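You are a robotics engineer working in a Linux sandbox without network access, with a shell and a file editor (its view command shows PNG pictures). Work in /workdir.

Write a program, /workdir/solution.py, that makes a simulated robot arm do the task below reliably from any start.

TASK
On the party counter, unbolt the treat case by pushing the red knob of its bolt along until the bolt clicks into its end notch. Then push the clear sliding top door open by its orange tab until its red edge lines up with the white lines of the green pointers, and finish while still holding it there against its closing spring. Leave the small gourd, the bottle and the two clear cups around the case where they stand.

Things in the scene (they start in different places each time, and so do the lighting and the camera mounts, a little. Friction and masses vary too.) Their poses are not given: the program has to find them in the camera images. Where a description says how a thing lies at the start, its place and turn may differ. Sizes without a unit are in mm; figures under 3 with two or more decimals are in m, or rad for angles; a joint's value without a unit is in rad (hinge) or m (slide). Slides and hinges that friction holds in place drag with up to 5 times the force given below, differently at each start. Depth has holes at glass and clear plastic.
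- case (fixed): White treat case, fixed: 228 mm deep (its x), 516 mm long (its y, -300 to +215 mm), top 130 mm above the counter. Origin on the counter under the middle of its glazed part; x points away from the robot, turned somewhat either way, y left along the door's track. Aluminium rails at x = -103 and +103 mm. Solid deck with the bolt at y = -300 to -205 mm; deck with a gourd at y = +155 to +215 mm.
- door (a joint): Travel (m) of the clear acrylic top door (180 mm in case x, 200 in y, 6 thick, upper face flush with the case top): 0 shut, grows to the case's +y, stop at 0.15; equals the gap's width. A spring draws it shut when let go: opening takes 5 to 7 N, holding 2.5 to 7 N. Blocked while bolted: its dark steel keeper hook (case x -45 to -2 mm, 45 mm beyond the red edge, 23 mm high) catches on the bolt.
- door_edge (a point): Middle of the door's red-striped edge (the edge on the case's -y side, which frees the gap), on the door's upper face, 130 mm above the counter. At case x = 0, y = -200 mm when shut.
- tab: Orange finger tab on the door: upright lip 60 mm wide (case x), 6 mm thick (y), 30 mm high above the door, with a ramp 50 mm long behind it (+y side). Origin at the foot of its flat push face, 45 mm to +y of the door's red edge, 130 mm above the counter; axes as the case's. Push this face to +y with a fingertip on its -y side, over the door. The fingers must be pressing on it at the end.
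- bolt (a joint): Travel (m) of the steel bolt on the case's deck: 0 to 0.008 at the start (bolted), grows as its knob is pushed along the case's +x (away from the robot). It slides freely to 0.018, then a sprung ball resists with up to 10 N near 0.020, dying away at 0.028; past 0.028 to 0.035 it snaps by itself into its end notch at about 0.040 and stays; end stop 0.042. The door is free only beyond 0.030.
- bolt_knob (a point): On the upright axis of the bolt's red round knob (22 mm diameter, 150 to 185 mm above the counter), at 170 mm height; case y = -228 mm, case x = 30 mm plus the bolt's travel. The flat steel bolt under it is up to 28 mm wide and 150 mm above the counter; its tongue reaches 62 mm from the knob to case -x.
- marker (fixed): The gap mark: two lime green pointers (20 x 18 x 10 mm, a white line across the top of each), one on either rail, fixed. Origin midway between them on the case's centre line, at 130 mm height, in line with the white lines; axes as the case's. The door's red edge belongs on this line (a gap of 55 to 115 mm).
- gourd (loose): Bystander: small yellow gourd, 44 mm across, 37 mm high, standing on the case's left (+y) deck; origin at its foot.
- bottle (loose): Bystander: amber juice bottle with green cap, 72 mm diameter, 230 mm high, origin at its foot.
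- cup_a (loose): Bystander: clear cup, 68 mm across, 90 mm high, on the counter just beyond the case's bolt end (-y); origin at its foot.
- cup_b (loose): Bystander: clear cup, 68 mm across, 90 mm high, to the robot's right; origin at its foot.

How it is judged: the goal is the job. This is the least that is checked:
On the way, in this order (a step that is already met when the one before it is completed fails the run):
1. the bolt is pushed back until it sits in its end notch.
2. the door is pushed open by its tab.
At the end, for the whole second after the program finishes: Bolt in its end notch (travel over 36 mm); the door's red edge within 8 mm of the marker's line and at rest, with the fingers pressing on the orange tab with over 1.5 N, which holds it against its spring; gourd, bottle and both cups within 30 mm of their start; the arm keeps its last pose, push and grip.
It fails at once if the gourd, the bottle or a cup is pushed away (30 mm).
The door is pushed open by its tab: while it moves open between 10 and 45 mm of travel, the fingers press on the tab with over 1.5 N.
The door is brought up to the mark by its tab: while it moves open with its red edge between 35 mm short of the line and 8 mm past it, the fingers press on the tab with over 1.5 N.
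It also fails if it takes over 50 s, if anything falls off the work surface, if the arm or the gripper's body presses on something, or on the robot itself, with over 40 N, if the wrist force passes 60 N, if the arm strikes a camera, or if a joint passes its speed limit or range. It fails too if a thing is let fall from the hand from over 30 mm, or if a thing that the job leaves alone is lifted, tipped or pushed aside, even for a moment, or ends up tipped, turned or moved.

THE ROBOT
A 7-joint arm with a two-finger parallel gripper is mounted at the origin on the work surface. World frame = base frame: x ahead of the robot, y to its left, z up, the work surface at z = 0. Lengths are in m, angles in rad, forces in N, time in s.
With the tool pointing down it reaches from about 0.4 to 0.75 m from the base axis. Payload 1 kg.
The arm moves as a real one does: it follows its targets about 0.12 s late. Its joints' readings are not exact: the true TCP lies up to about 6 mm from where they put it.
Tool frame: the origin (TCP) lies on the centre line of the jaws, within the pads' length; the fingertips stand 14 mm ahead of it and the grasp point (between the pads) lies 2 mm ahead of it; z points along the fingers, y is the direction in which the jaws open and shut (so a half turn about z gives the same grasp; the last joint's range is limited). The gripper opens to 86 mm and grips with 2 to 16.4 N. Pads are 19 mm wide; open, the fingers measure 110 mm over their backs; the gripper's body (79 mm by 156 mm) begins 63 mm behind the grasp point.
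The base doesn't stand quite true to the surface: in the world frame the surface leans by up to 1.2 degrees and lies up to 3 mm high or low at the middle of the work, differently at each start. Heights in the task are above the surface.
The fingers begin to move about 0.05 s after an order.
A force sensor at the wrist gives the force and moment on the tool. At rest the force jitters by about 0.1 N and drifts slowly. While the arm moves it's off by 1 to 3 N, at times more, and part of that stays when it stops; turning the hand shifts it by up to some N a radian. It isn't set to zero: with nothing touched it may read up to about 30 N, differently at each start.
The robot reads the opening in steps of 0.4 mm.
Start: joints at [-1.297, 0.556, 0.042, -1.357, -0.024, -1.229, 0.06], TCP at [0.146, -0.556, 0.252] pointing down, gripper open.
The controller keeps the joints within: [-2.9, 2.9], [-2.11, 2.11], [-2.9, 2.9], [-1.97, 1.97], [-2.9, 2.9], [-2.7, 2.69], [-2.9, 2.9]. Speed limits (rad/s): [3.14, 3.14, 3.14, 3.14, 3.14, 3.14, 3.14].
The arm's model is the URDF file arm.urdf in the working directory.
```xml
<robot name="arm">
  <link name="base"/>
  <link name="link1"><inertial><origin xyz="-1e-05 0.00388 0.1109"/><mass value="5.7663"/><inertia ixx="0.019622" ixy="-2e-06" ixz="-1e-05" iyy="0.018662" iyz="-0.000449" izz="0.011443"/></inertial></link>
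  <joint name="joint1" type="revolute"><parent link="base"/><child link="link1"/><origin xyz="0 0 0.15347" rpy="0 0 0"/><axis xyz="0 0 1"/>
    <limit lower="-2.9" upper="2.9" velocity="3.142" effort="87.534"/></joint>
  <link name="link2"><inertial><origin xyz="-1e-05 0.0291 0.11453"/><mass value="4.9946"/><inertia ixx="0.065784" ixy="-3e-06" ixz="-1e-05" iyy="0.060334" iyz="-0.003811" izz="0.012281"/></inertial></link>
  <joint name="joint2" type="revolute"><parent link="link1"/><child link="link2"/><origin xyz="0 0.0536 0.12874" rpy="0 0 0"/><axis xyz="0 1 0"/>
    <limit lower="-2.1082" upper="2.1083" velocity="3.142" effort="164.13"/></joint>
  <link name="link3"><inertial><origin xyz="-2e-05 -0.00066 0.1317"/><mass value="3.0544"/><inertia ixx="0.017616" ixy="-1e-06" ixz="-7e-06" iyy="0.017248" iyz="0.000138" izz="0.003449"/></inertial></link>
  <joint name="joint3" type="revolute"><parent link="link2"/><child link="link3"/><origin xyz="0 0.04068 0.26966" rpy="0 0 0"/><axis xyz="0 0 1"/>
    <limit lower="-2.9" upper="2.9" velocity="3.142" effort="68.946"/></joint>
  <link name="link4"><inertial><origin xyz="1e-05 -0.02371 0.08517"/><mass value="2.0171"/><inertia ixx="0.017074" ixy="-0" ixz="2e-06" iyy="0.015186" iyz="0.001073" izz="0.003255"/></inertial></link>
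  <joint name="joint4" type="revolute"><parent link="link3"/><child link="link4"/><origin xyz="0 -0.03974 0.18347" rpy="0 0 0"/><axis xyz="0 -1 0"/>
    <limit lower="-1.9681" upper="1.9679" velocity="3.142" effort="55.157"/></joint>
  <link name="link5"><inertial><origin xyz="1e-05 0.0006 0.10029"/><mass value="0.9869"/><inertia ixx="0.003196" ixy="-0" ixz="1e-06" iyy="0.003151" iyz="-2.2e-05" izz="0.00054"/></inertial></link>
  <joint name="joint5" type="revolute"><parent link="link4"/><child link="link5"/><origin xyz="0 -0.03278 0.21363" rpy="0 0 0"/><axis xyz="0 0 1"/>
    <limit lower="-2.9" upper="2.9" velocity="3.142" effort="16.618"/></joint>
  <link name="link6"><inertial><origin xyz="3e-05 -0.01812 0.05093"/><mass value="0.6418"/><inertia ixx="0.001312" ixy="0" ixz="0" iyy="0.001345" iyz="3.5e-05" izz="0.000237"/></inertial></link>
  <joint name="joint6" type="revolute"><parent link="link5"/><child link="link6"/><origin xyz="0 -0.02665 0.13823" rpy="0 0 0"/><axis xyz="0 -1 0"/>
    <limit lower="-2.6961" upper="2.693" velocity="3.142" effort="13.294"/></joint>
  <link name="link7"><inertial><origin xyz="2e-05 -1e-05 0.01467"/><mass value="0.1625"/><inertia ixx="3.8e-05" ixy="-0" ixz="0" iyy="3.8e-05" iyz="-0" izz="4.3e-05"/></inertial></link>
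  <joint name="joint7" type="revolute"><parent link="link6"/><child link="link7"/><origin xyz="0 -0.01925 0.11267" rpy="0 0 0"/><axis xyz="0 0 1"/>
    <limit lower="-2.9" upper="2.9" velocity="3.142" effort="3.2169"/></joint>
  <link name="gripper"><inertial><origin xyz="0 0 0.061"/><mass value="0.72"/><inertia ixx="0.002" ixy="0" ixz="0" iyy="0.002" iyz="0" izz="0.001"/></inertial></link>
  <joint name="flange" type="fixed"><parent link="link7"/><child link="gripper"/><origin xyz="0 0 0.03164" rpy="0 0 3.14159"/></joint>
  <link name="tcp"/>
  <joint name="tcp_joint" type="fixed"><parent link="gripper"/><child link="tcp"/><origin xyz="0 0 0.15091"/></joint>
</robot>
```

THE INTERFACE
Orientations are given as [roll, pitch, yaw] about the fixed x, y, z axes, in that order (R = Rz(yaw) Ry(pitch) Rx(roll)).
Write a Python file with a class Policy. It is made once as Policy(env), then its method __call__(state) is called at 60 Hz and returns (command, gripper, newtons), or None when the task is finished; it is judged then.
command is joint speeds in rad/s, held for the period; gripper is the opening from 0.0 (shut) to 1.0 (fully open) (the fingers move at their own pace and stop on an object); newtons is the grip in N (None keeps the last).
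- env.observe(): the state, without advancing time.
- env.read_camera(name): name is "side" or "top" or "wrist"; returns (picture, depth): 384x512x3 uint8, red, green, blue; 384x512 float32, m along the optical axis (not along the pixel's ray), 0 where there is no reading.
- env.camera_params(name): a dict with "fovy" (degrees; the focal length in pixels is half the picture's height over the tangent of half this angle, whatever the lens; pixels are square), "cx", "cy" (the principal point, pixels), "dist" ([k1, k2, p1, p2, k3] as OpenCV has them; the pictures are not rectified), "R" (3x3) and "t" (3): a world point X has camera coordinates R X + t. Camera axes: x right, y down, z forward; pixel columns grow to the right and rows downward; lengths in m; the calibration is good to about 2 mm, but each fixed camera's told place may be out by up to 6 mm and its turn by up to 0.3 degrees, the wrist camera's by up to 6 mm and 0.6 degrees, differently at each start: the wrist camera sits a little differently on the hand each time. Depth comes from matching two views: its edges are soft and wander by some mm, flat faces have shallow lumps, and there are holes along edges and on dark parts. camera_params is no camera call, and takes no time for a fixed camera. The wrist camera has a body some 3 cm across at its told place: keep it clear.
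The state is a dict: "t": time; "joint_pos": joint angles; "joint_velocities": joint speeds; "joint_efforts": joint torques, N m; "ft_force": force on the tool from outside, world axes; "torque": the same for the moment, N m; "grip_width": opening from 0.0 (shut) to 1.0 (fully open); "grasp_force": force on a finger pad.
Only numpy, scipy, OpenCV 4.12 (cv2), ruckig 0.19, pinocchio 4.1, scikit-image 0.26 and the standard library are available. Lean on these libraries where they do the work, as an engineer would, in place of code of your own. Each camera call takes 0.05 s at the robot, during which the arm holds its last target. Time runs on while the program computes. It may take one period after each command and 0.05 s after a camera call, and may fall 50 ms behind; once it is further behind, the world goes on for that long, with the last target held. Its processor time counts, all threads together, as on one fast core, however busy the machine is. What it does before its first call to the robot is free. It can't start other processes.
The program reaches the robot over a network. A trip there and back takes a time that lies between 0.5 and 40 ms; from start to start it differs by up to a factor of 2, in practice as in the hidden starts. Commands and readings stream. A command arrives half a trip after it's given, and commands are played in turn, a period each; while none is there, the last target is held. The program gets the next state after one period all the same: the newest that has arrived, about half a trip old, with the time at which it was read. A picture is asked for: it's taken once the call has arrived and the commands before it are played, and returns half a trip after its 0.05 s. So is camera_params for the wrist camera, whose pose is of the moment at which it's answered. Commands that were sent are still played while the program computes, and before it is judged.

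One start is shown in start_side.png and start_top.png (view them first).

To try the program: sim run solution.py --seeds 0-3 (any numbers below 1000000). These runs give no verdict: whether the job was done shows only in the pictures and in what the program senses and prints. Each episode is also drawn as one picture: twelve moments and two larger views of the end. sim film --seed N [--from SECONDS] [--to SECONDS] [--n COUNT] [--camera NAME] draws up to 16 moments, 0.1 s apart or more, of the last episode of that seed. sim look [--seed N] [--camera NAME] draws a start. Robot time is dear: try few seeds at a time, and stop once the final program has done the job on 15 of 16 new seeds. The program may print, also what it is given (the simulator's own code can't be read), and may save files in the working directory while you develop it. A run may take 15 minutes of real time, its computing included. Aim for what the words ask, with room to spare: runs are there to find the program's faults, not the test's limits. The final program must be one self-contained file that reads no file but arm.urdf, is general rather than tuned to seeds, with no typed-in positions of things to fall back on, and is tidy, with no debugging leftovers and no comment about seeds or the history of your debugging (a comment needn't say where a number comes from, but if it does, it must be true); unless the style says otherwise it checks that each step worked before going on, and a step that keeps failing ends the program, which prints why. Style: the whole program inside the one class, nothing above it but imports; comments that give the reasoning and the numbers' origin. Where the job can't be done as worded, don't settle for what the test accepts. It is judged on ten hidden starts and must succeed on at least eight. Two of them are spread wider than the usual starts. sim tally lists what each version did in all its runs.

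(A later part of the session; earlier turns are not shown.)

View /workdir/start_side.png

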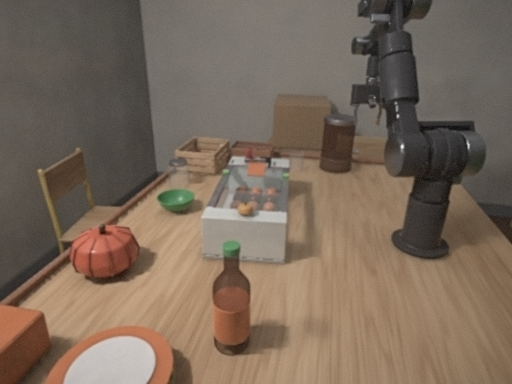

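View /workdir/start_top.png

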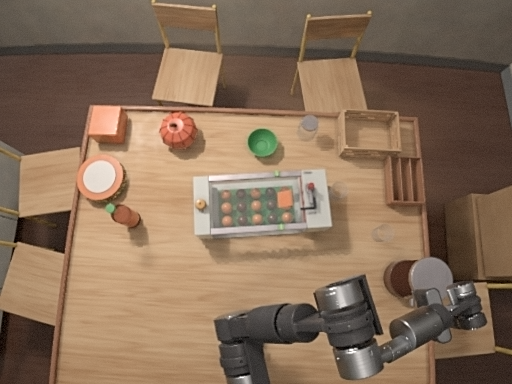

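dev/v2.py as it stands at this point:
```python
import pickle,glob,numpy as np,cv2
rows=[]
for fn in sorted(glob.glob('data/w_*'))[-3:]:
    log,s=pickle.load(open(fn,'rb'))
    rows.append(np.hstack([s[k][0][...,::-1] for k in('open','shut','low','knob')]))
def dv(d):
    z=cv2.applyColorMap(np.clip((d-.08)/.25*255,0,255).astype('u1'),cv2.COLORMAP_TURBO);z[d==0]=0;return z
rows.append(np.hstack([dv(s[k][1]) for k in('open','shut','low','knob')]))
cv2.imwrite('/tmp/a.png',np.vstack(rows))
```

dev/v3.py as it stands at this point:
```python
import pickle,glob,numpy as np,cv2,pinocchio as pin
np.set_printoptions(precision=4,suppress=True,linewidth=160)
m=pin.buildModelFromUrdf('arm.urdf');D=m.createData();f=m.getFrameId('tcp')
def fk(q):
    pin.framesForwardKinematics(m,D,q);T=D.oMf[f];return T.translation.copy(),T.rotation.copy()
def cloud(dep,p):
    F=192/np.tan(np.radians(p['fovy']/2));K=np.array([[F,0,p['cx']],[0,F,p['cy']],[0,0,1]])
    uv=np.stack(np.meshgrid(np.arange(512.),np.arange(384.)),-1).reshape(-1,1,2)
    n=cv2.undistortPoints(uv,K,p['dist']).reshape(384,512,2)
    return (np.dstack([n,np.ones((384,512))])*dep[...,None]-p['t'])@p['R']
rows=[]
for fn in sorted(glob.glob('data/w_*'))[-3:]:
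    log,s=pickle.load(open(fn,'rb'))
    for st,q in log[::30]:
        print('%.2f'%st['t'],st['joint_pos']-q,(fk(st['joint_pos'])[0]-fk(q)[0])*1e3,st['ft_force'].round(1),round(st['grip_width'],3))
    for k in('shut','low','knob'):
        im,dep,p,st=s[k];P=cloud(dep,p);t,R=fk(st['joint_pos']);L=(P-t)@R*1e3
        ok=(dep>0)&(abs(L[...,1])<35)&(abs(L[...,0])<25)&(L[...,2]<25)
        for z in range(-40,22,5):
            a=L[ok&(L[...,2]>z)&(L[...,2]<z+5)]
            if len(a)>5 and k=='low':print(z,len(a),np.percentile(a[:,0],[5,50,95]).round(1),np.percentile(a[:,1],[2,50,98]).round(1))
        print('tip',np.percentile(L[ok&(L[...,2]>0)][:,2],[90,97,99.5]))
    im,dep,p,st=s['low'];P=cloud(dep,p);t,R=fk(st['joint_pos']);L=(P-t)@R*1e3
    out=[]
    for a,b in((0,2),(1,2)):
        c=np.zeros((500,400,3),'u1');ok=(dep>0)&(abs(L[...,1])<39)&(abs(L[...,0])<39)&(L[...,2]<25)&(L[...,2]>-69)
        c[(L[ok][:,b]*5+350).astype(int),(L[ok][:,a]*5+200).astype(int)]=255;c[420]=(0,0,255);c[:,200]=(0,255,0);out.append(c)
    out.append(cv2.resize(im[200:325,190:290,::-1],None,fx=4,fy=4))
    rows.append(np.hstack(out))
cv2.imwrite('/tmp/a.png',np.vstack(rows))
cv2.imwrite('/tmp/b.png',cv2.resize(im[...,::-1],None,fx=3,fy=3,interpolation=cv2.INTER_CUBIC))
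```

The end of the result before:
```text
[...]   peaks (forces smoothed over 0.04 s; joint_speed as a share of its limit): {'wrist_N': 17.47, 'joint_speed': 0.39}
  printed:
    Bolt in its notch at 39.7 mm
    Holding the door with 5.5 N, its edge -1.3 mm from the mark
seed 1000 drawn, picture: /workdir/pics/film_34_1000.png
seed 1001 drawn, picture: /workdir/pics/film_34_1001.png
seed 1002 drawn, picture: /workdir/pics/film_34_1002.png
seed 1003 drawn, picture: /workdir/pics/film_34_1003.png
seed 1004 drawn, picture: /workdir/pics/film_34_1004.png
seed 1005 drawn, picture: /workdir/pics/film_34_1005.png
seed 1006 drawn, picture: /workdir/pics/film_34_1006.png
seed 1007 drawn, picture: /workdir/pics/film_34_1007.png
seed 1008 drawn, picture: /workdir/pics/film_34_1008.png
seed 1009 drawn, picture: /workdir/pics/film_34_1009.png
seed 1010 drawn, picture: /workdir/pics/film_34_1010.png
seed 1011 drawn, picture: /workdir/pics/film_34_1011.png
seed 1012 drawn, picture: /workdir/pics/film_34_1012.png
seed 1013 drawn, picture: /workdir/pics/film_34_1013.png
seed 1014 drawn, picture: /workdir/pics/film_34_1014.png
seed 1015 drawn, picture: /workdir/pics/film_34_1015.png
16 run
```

```bash
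cd /workdir; python -c "
import cv2,numpy as np
A=[cv2.imread('pics/film_34_%d.png'%i) for i in range(1000,1016)]
a=[cv2.resize(x[675:,:600],(480,360),interpolation=cv2.INTER_AREA) for x in A]
cv2.imwrite('/tmp/a.png',np.vstack([np.hstack(a[i:i+4]) for i in range(0,16,4)]))
b=[np.hstack([x[:225,:300],x[450:675,900:],x[675+100:675+325,700:1100]]) for x in A]
cv2.imwrite('/tmp/b.png',np.vstack([np.hstack(b[i:i+2]) for i in range(0,16,2)]))"; sim tally; rm -rf __pycache__; sed -n 1,175p solution.py
```

View /tmp/a.png

View /tmp/b.png

```text
version 1, dev/cap.py: 6 runs, on seeds 0-5; peak wrist force 2 N, highest fall 0 mm, largest shift of a thing to be left alone 0 mm
version 2, dev/base.py: 3 runs, on seeds 0-2; peak wrist force 2 N, highest fall 0 mm, largest shift of a thing to be left alone 0 mm
version 3, dev/logged.py: 3 runs, on seeds 0-2; peak wrist force 20 N, highest fall 0 mm, largest shift of a thing to be left alone 0 mm
version 4, dev/logged.py: 5 runs, on seeds 3,11,17-18,21; peak wrist force 20 N, highest fall 0 mm, largest shift of a thing to be left alone 0 mm
version 5, dev/fault.py: 1 runs, on seeds 4; peak wrist force 37 N, highest fall 0 mm, largest shift of a thing to be left alone 0 mm
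version 6, solution.py as it stands: 16 runs, on seeds 1000-1015; peak wrist force 22 N, highest fall 0 mm, largest shift of a thing to be left alone 0 mm
from types import SimpleNamespace

import cv2
import numpy as np
import pinocchio as pin
from ruckig import InputParameter, Ruckig, Trajectory


class Policy:
    """Unbolt the treat case, push its door open to the mark and hold it there.

    The top camera finds the case roughly; the wrist camera then measures the case, the knob,
    the mark and the robot's own fingertips, so that the error of its mount cancels. The shut
    jaws serve as one blade for both pushes. The job is a generator that yields joint speeds,
    one set per period. Units are m, rad, N and s; places are in the case's frame.
    """

    class Failure(Exception):
        """A step that did not work; the message says why."""

    DT = 1 / 60
    GRIP_FORCE = 16.0            # nearly the most there is, to keep the blade stiff

    # Sizes from the task's description.
    TOP_Z = 0.130
    SHUT_EDGE_Y = -0.200
    TAB_BEHIND_EDGE = 0.045
    RAIL_X = 0.103
    POINTER_Z = 0.140
    KNOB_X, KNOB_Y, KNOB_TOP_Z, KNOB_RADIUS = 0.030, -0.228, 0.185, 0.011
    FINGERTIP = np.array([0.0, 0.0, 0.014])

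    # Sizes measured in wrist pictures.
    STRIPE_INSET = 0.003         # from the door's edge to the middle of its red stripe
    BLADE_HALF_WIDTH = 0.009     # along the tool's x
    BLADE_HALF_THICKNESS = 0.008  # along the tool's y, constant over the last 27 mm

    # The tool's axes in the case's frame. It points down with the camera (on its +x side)
    # trailing the door's push, which keeps the red edge and both pointers in view.
    TOOL_AXES = np.array([[0.0, -1.0, 0.0], [-1.0, 0.0, 0.0], [0.0, 0.0, -1.0]])
    DOOR_PUSH_X = 0.009          # the camera sits 9 mm to one side: this centres it on the case
    LOOKOUT = np.array([DOOR_PUSH_X, -0.140, 0.230])  # knob, edge and pointers in one picture
    TRANSIT_Z = 0.350            # 0.1 above the tallest thing on the way, a drinks dispenser
    HOVER_Z = 0.205              # 20 mm above the knob, the case's highest part
    KNOB_PUSH_Z = 0.163          # 10 mm above the keeper hook, 22 mm down the knob
    TAB_PUSH_Z = 0.144           # 14 mm above the door, 16 mm down the tab
    STANDOFF = 0.009             # gap to the knob or the tab while the blade comes down

    BOLT_PUSHED = 0.040          # right into the notch, since friction can cut the snap short
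    BOLT_SEATED = 0.0375         # the 0.036 required, plus the error of the measurement
    MARK_TOLERANCE = 0.002       # a quarter of the 8 mm allowed
    HOLD_FORCE = 1.5

    # Loads on the hand that stop a move. The sensor errs by 3 N or so in motion; the bolt's
    # detent, rubbing included, loads the wrist with about 20 N; 60 N must never be reached.
    FREE_LIMIT, PUSH_LIMIT = 12.0, 36.0

    # Keeps the elbow off its stop (1.97) and short of the stretched, singular arm.
    ELBOW_RANGE = (-1.93, -0.5)

    def __init__(self, env):
        cv2.setNumThreads(1)     # all threads are charged to the robot's clock
        self.env = env
        self.model = pin.buildModelFromUrdf("arm.urdf")
        self.data = self.model.createData()
        self.tcp = self.model.getFrameId("tcp")
        self.tip = self.FINGERTIP
        self.case = pin.SE3.Identity()
        self.rays = {}
        self.opening = 1.0
        self.bolt_travel = self.mark_y = None
        self.state = env.observe()
        self.unloaded = np.array(self.state["ft_force"])
        self.job = self.run()

    def __call__(self, state):
        self.state = state
        try:
            speeds = next(self.job, None)
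        except self.Failure as failure:
            print(f"Gave up at {state['t']:.1f} s: {failure}")
            return None
        return None if speeds is None else (speeds, self.opening, self.GRIP_FORCE)

    # ---------------------------------------------------------------- the job

    def run(self):
        yield from self.attempt(3, self.locate_case)
        yield from self.travel_to_case()
        yield from self.attempt(3, self.measure_fingertips)
        yield from self.attempt(3, self.survey)
        yield from self.attempt(3, self.unbolt)
        yield from self.attempt(2, self.open_door)

    def attempt(self, tries, step):
        """Run a step until it works; its last failure ends the program."""
        for remaining in reversed(range(tries)):
            try:
                return (yield from step())
            except self.Failure as failure:
                if not remaining:
                    raise
                print(f"Trying again: {failure}")

    def travel_to_case(self):
        """Rise clear of the things beside the start, then cross over, shutting the jaws."""
        start = self.tip_pose(self.state["joint_pos"])
        raised = pin.SE3(start.rotation, np.r_[start.translation[:2], self.TRANSIT_Z])
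        yield from self.move(raised, 0.3)
        self.opening = 0.0
        yield from self.move_tip([*self.LOOKOUT[:2], self.TRANSIT_Z], 0.4)
        yield from self.move_tip(self.LOOKOUT)

    def unbolt(self):
        """Push the knob along +x, then look whether the bolt has stayed in its notch."""
        reach = self.KNOB_RADIUS + self.BLADE_HALF_THICKNESS
        start_x = self.KNOB_X + self.bolt_travel - reach - self.STANDOFF
        # A bolt that has stuck on the last stretch needs a push that goes further.
        end_x = self.KNOB_X + max(self.BOLT_PUSHED, self.bolt_travel + 0.005) - reach
        yield from self.move_tip([start_x, self.KNOB_Y, self.HOVER_Z])
        try:
            yield from self.move_tip([start_x, self.KNOB_Y, self.KNOB_PUSH_Z], 0.06)
            yield from self.push_knob(end_x)
        except self.Failure as failure:
            print(f"Bolt push cut short: {failure}")
        # Leave on a backward slant so as not to rub along the knob.
        yield from self.move_tip([self.tip_place()[0] - 0.008, self.KNOB_Y, self.HOVER_Z],
                                 touching=True)
        yield from self.attempt(3, self.survey)
        if self.bolt_travel < self.BOLT_SEATED:
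            raise self.Failure(f"the bolt is at {self.bolt_travel * 1e3:.1f} mm, not in its notch")
        print(f"Bolt in its notch at {self.bolt_travel * 1e3:.1f} mm")

    def push_knob(self, end_x):
        """The arm gives by nearly 1 mm per N, so a stiff detent can stall it: then add steps."""
        goal_x = end_x
        for _ in range(4):
            yield from self.move_tip([goal_x, self.KNOB_Y, self.KNOB_PUSH_Z], 0.025, touching=True)
            reached_x = self.tip_place()[0]
            if reached_x > end_x - 0.005:
                return
            goal_x = reached_x + 0.005

    def open_door(self):
        """Push the tab to the mark; if that fails, ease the door shut and lift off."""
        behind_tab = self.TAB_BEHIND_EDGE - self.BLADE_HALF_WIDTH
        start_y = self.SHUT_EDGE_Y + behind_tab - self.STANDOFF
        yield from self.move_tip([self.DOOR_PUSH_X, start_y, self.HOVER_Z])
        try:
            yield from self.move_tip([self.DOOR_PUSH_X, start_y, self.TAB_PUSH_Z], 0.06)
            self.unloaded = yield from self.mean_force()
            # Stop 8 mm short, so that the corrections by camera are pushes too: the door's
            # friction then adds to the holding force instead of taking from it.
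            yield from self.slide_door(self.mark_y + behind_tab - 0.008, 0.035)
            shortfall = yield from self.align_door()
            hold = (self.unloaded - (yield from self.mean_force())) @ self.case.rotation[:, 1]
            if hold < self.HOLD_FORCE:
                raise self.Failure(f"the fingers press on the tab with only {hold:.1f} N")
        except self.Failure:
            yield from self.slide_door(start_y, 0.06)
            yield from self.move_tip([self.DOOR_PUSH_X, start_y, self.HOVER_Z])
            raise
        print(f"Holding the door with {hold:.1f} N, "
              f"its edge {-shortfall * 1e3:+.1f} mm from the mark")

    def align_door(self):
        """Look and push in turn until the edge is on the mark; returns what is left."""
        for _ in range(5):
            shortfall = yield from self.attempt(3, self.measure_shortfall)
            if abs(shortfall) < self.MARK_TOLERANCE:
                return shortfall
            # After an overshoot, go back far enough to end on a push again; the arm's give
            # swallows about 5 mm of a reversal.
            step = shortfall if shortfall > 0 else shortfall - 0.011
            yield from self.slide_door(self.tip_place()[1] + step, 0.015)
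```

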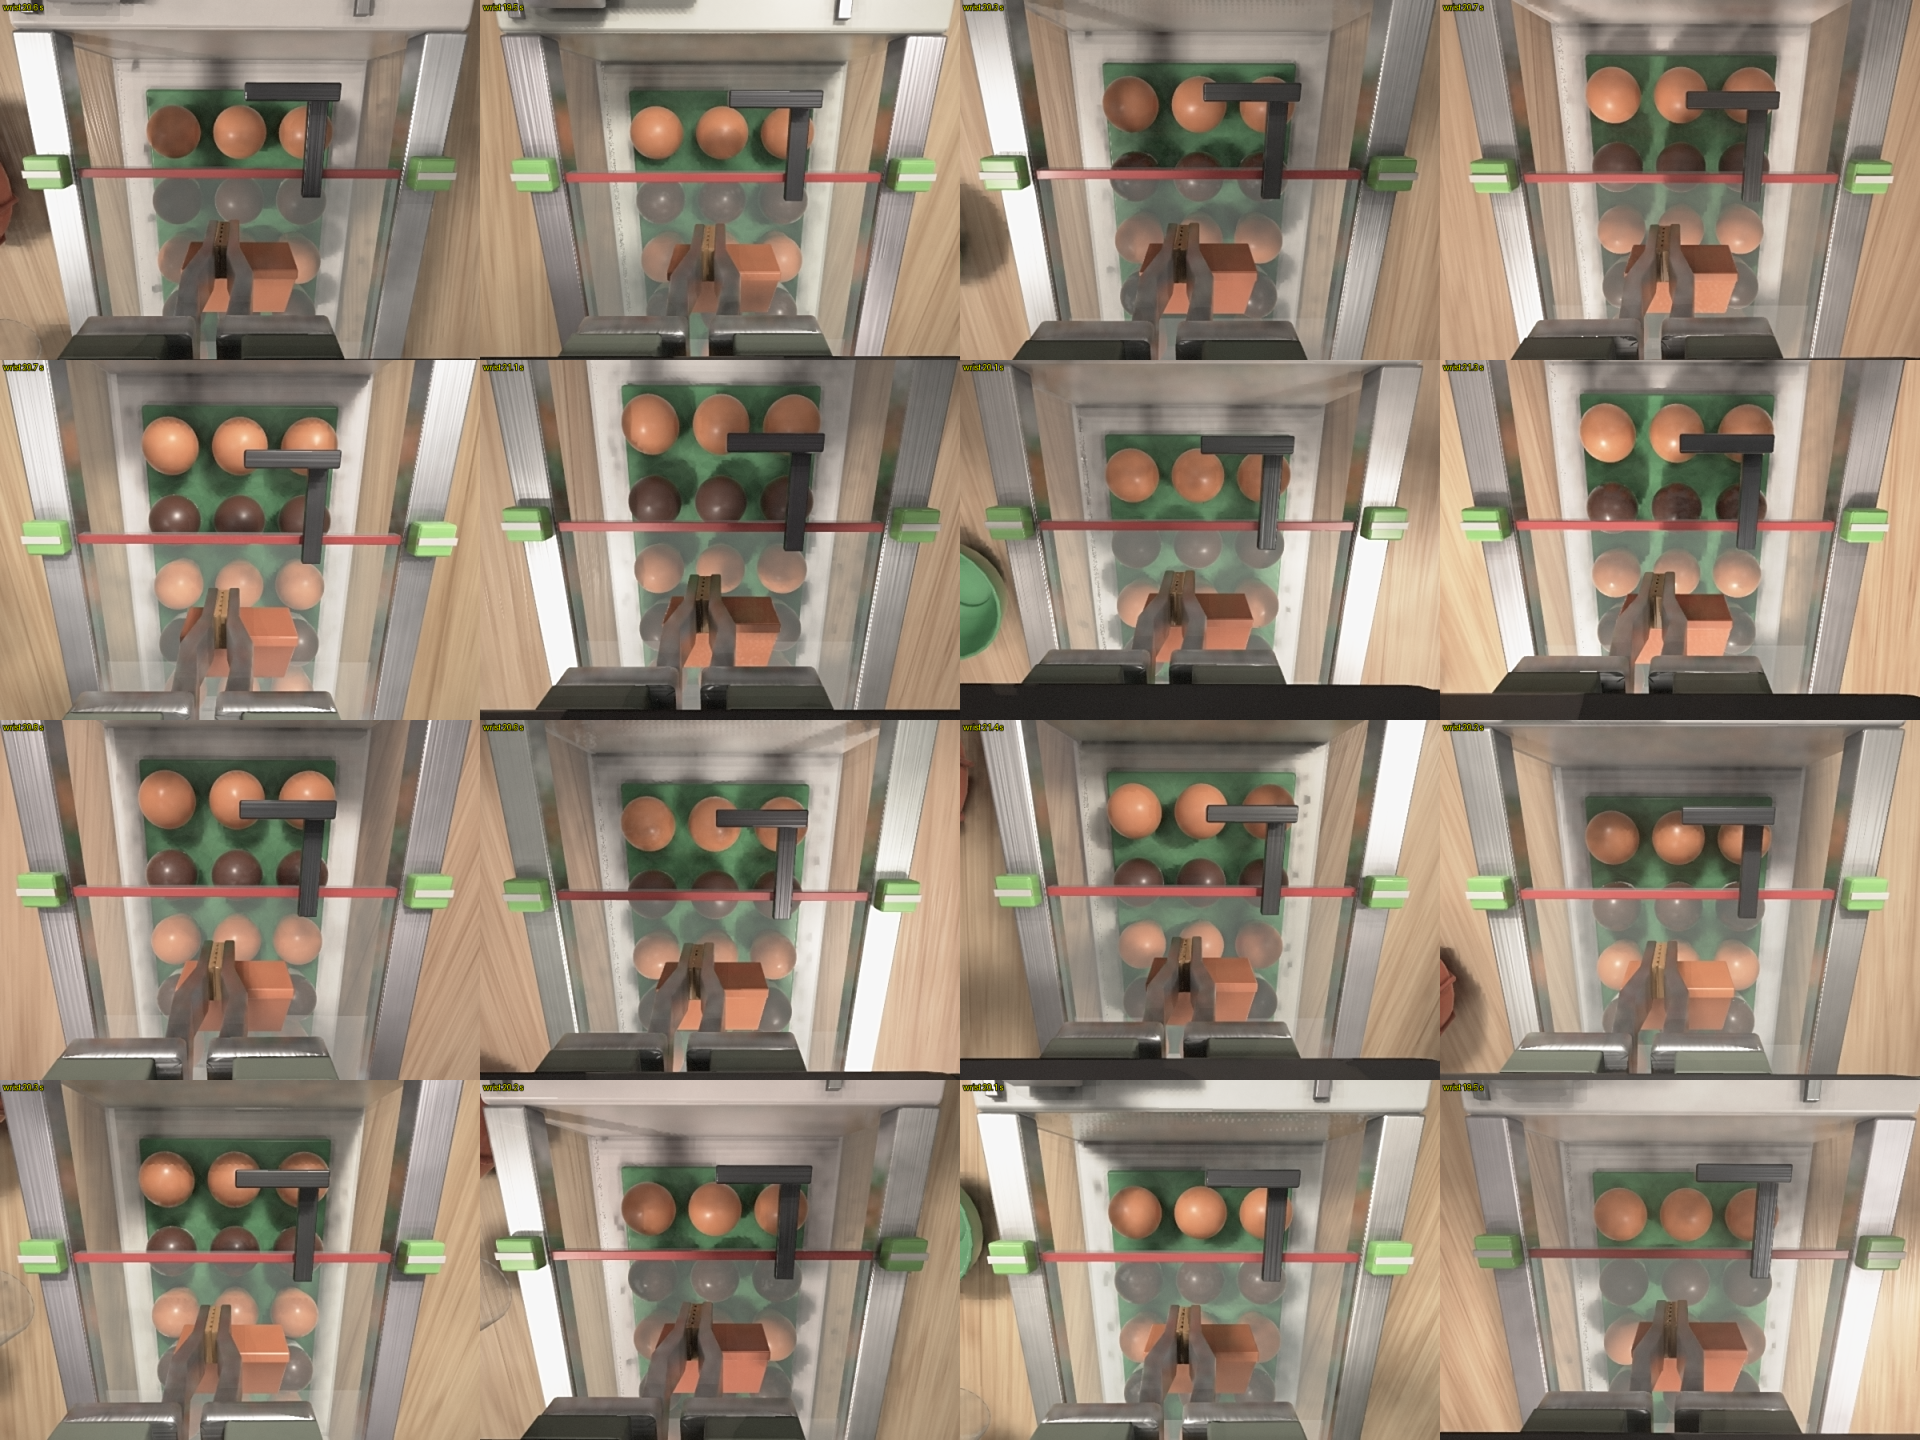

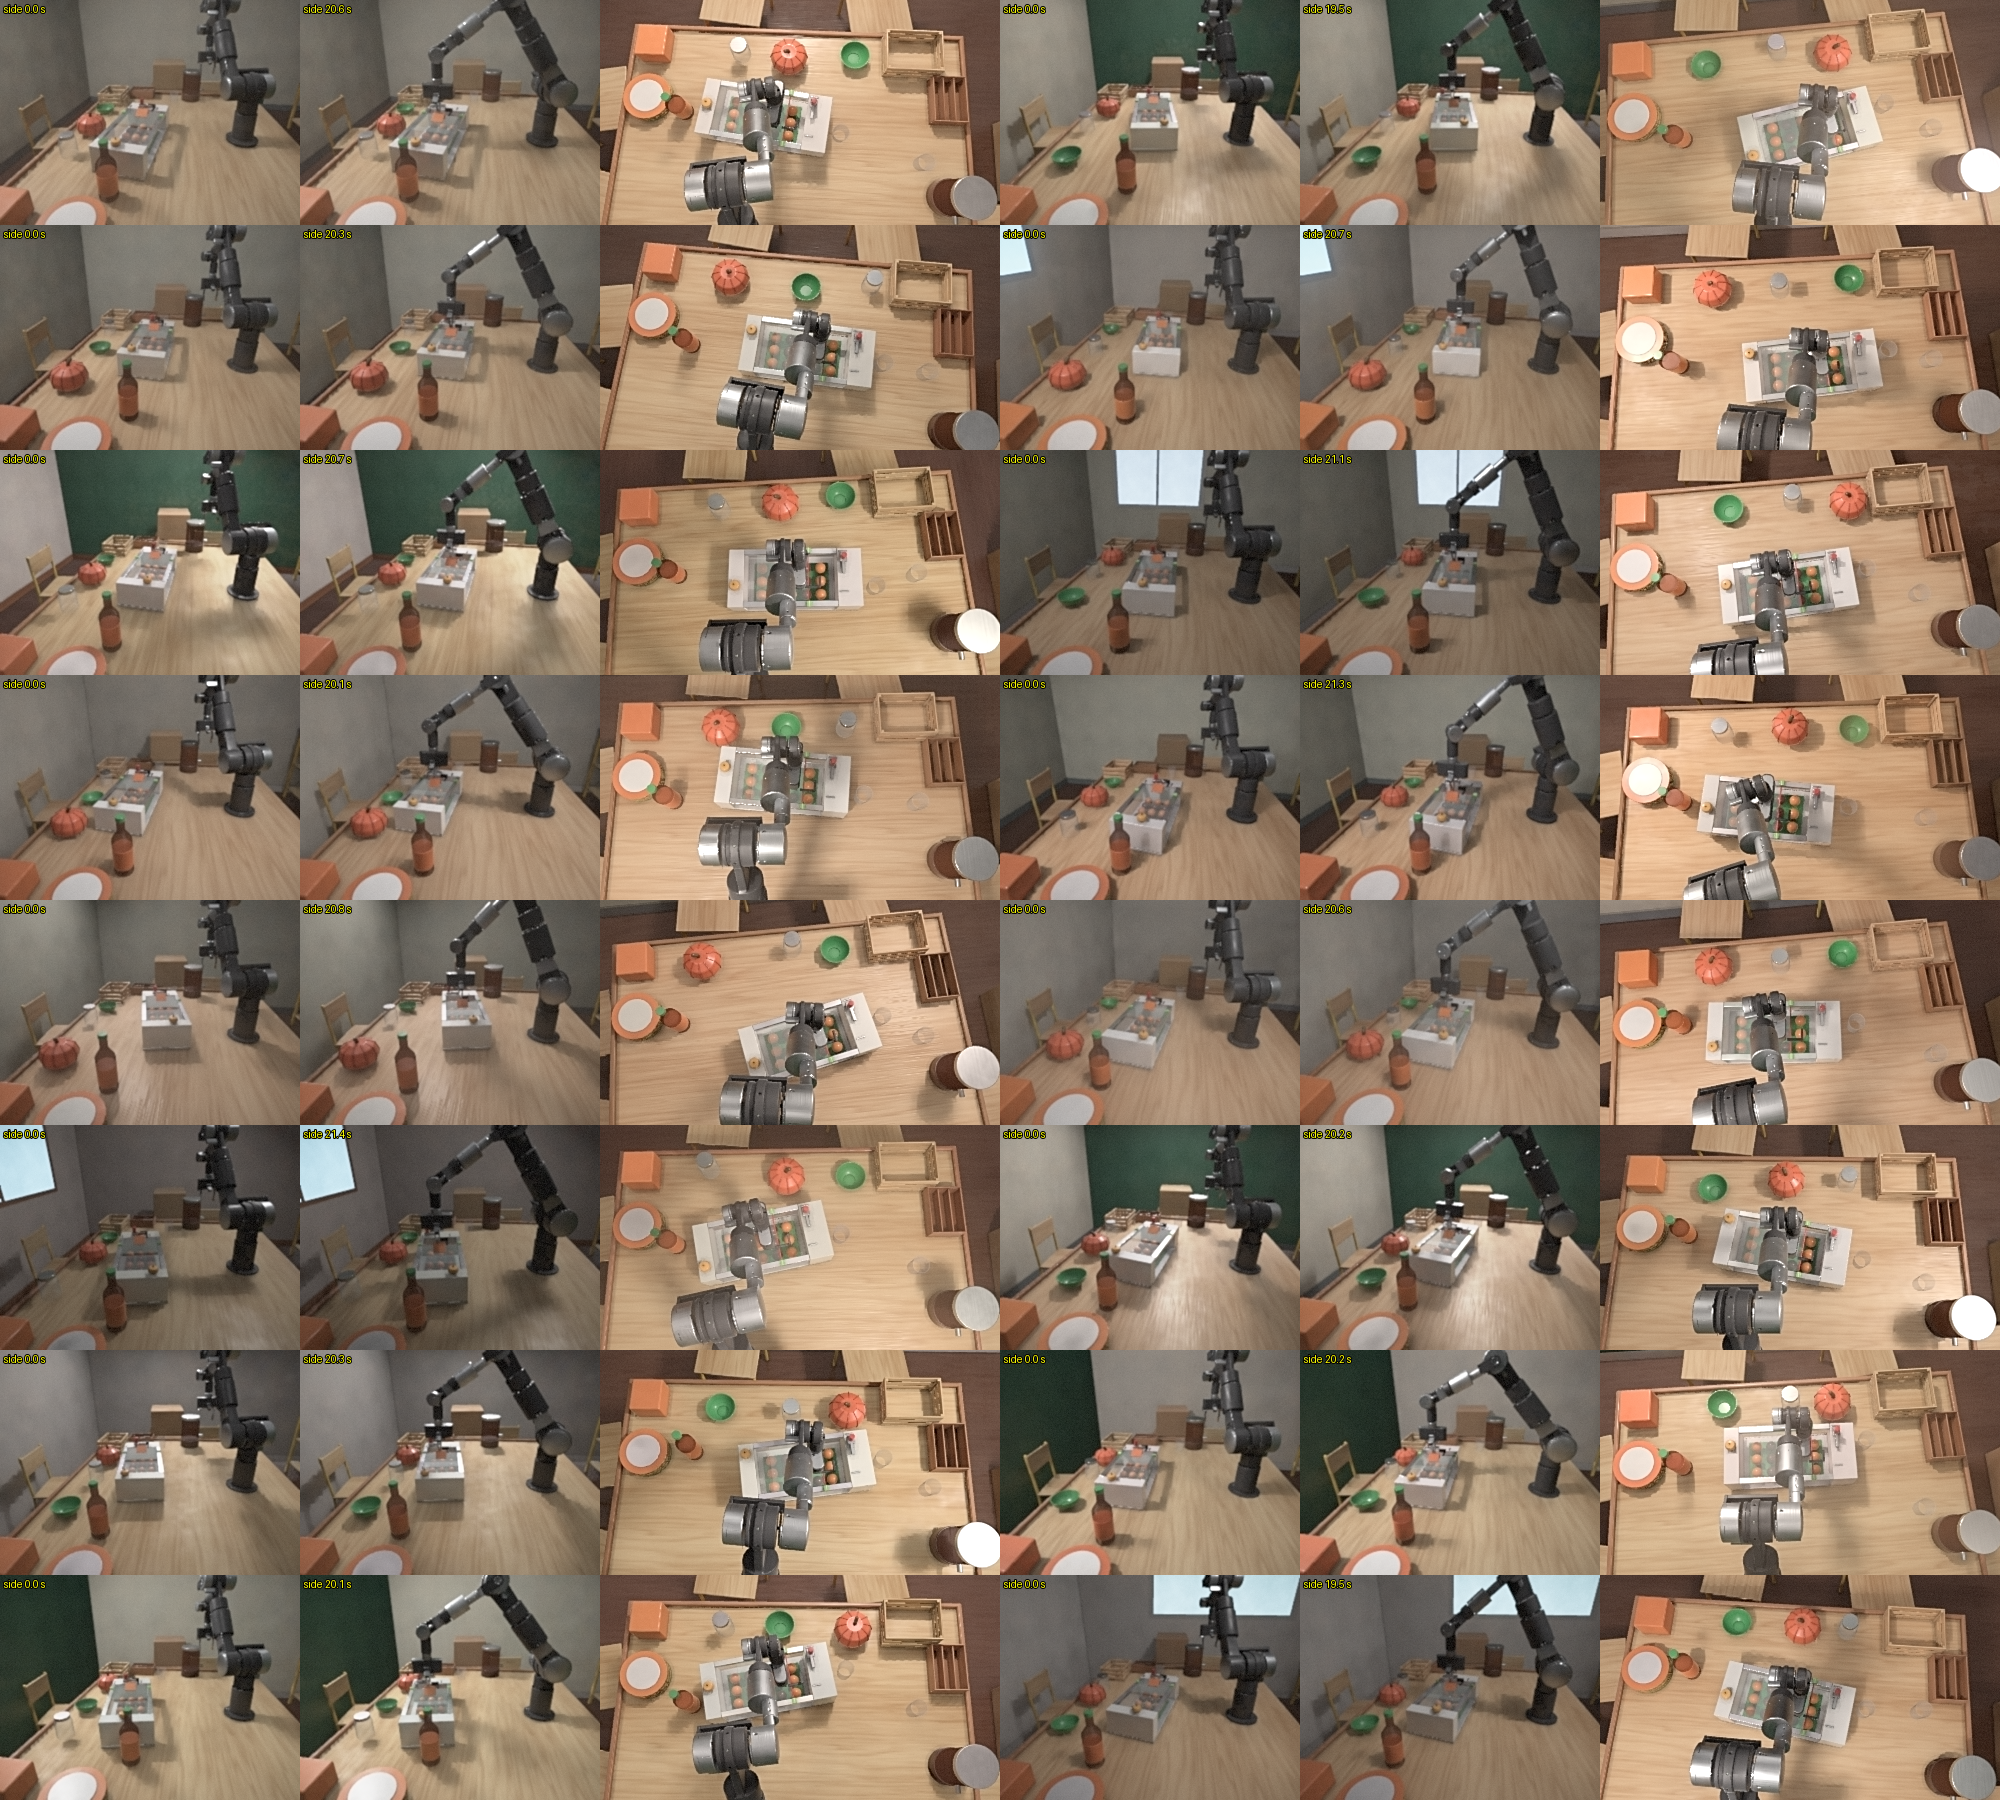

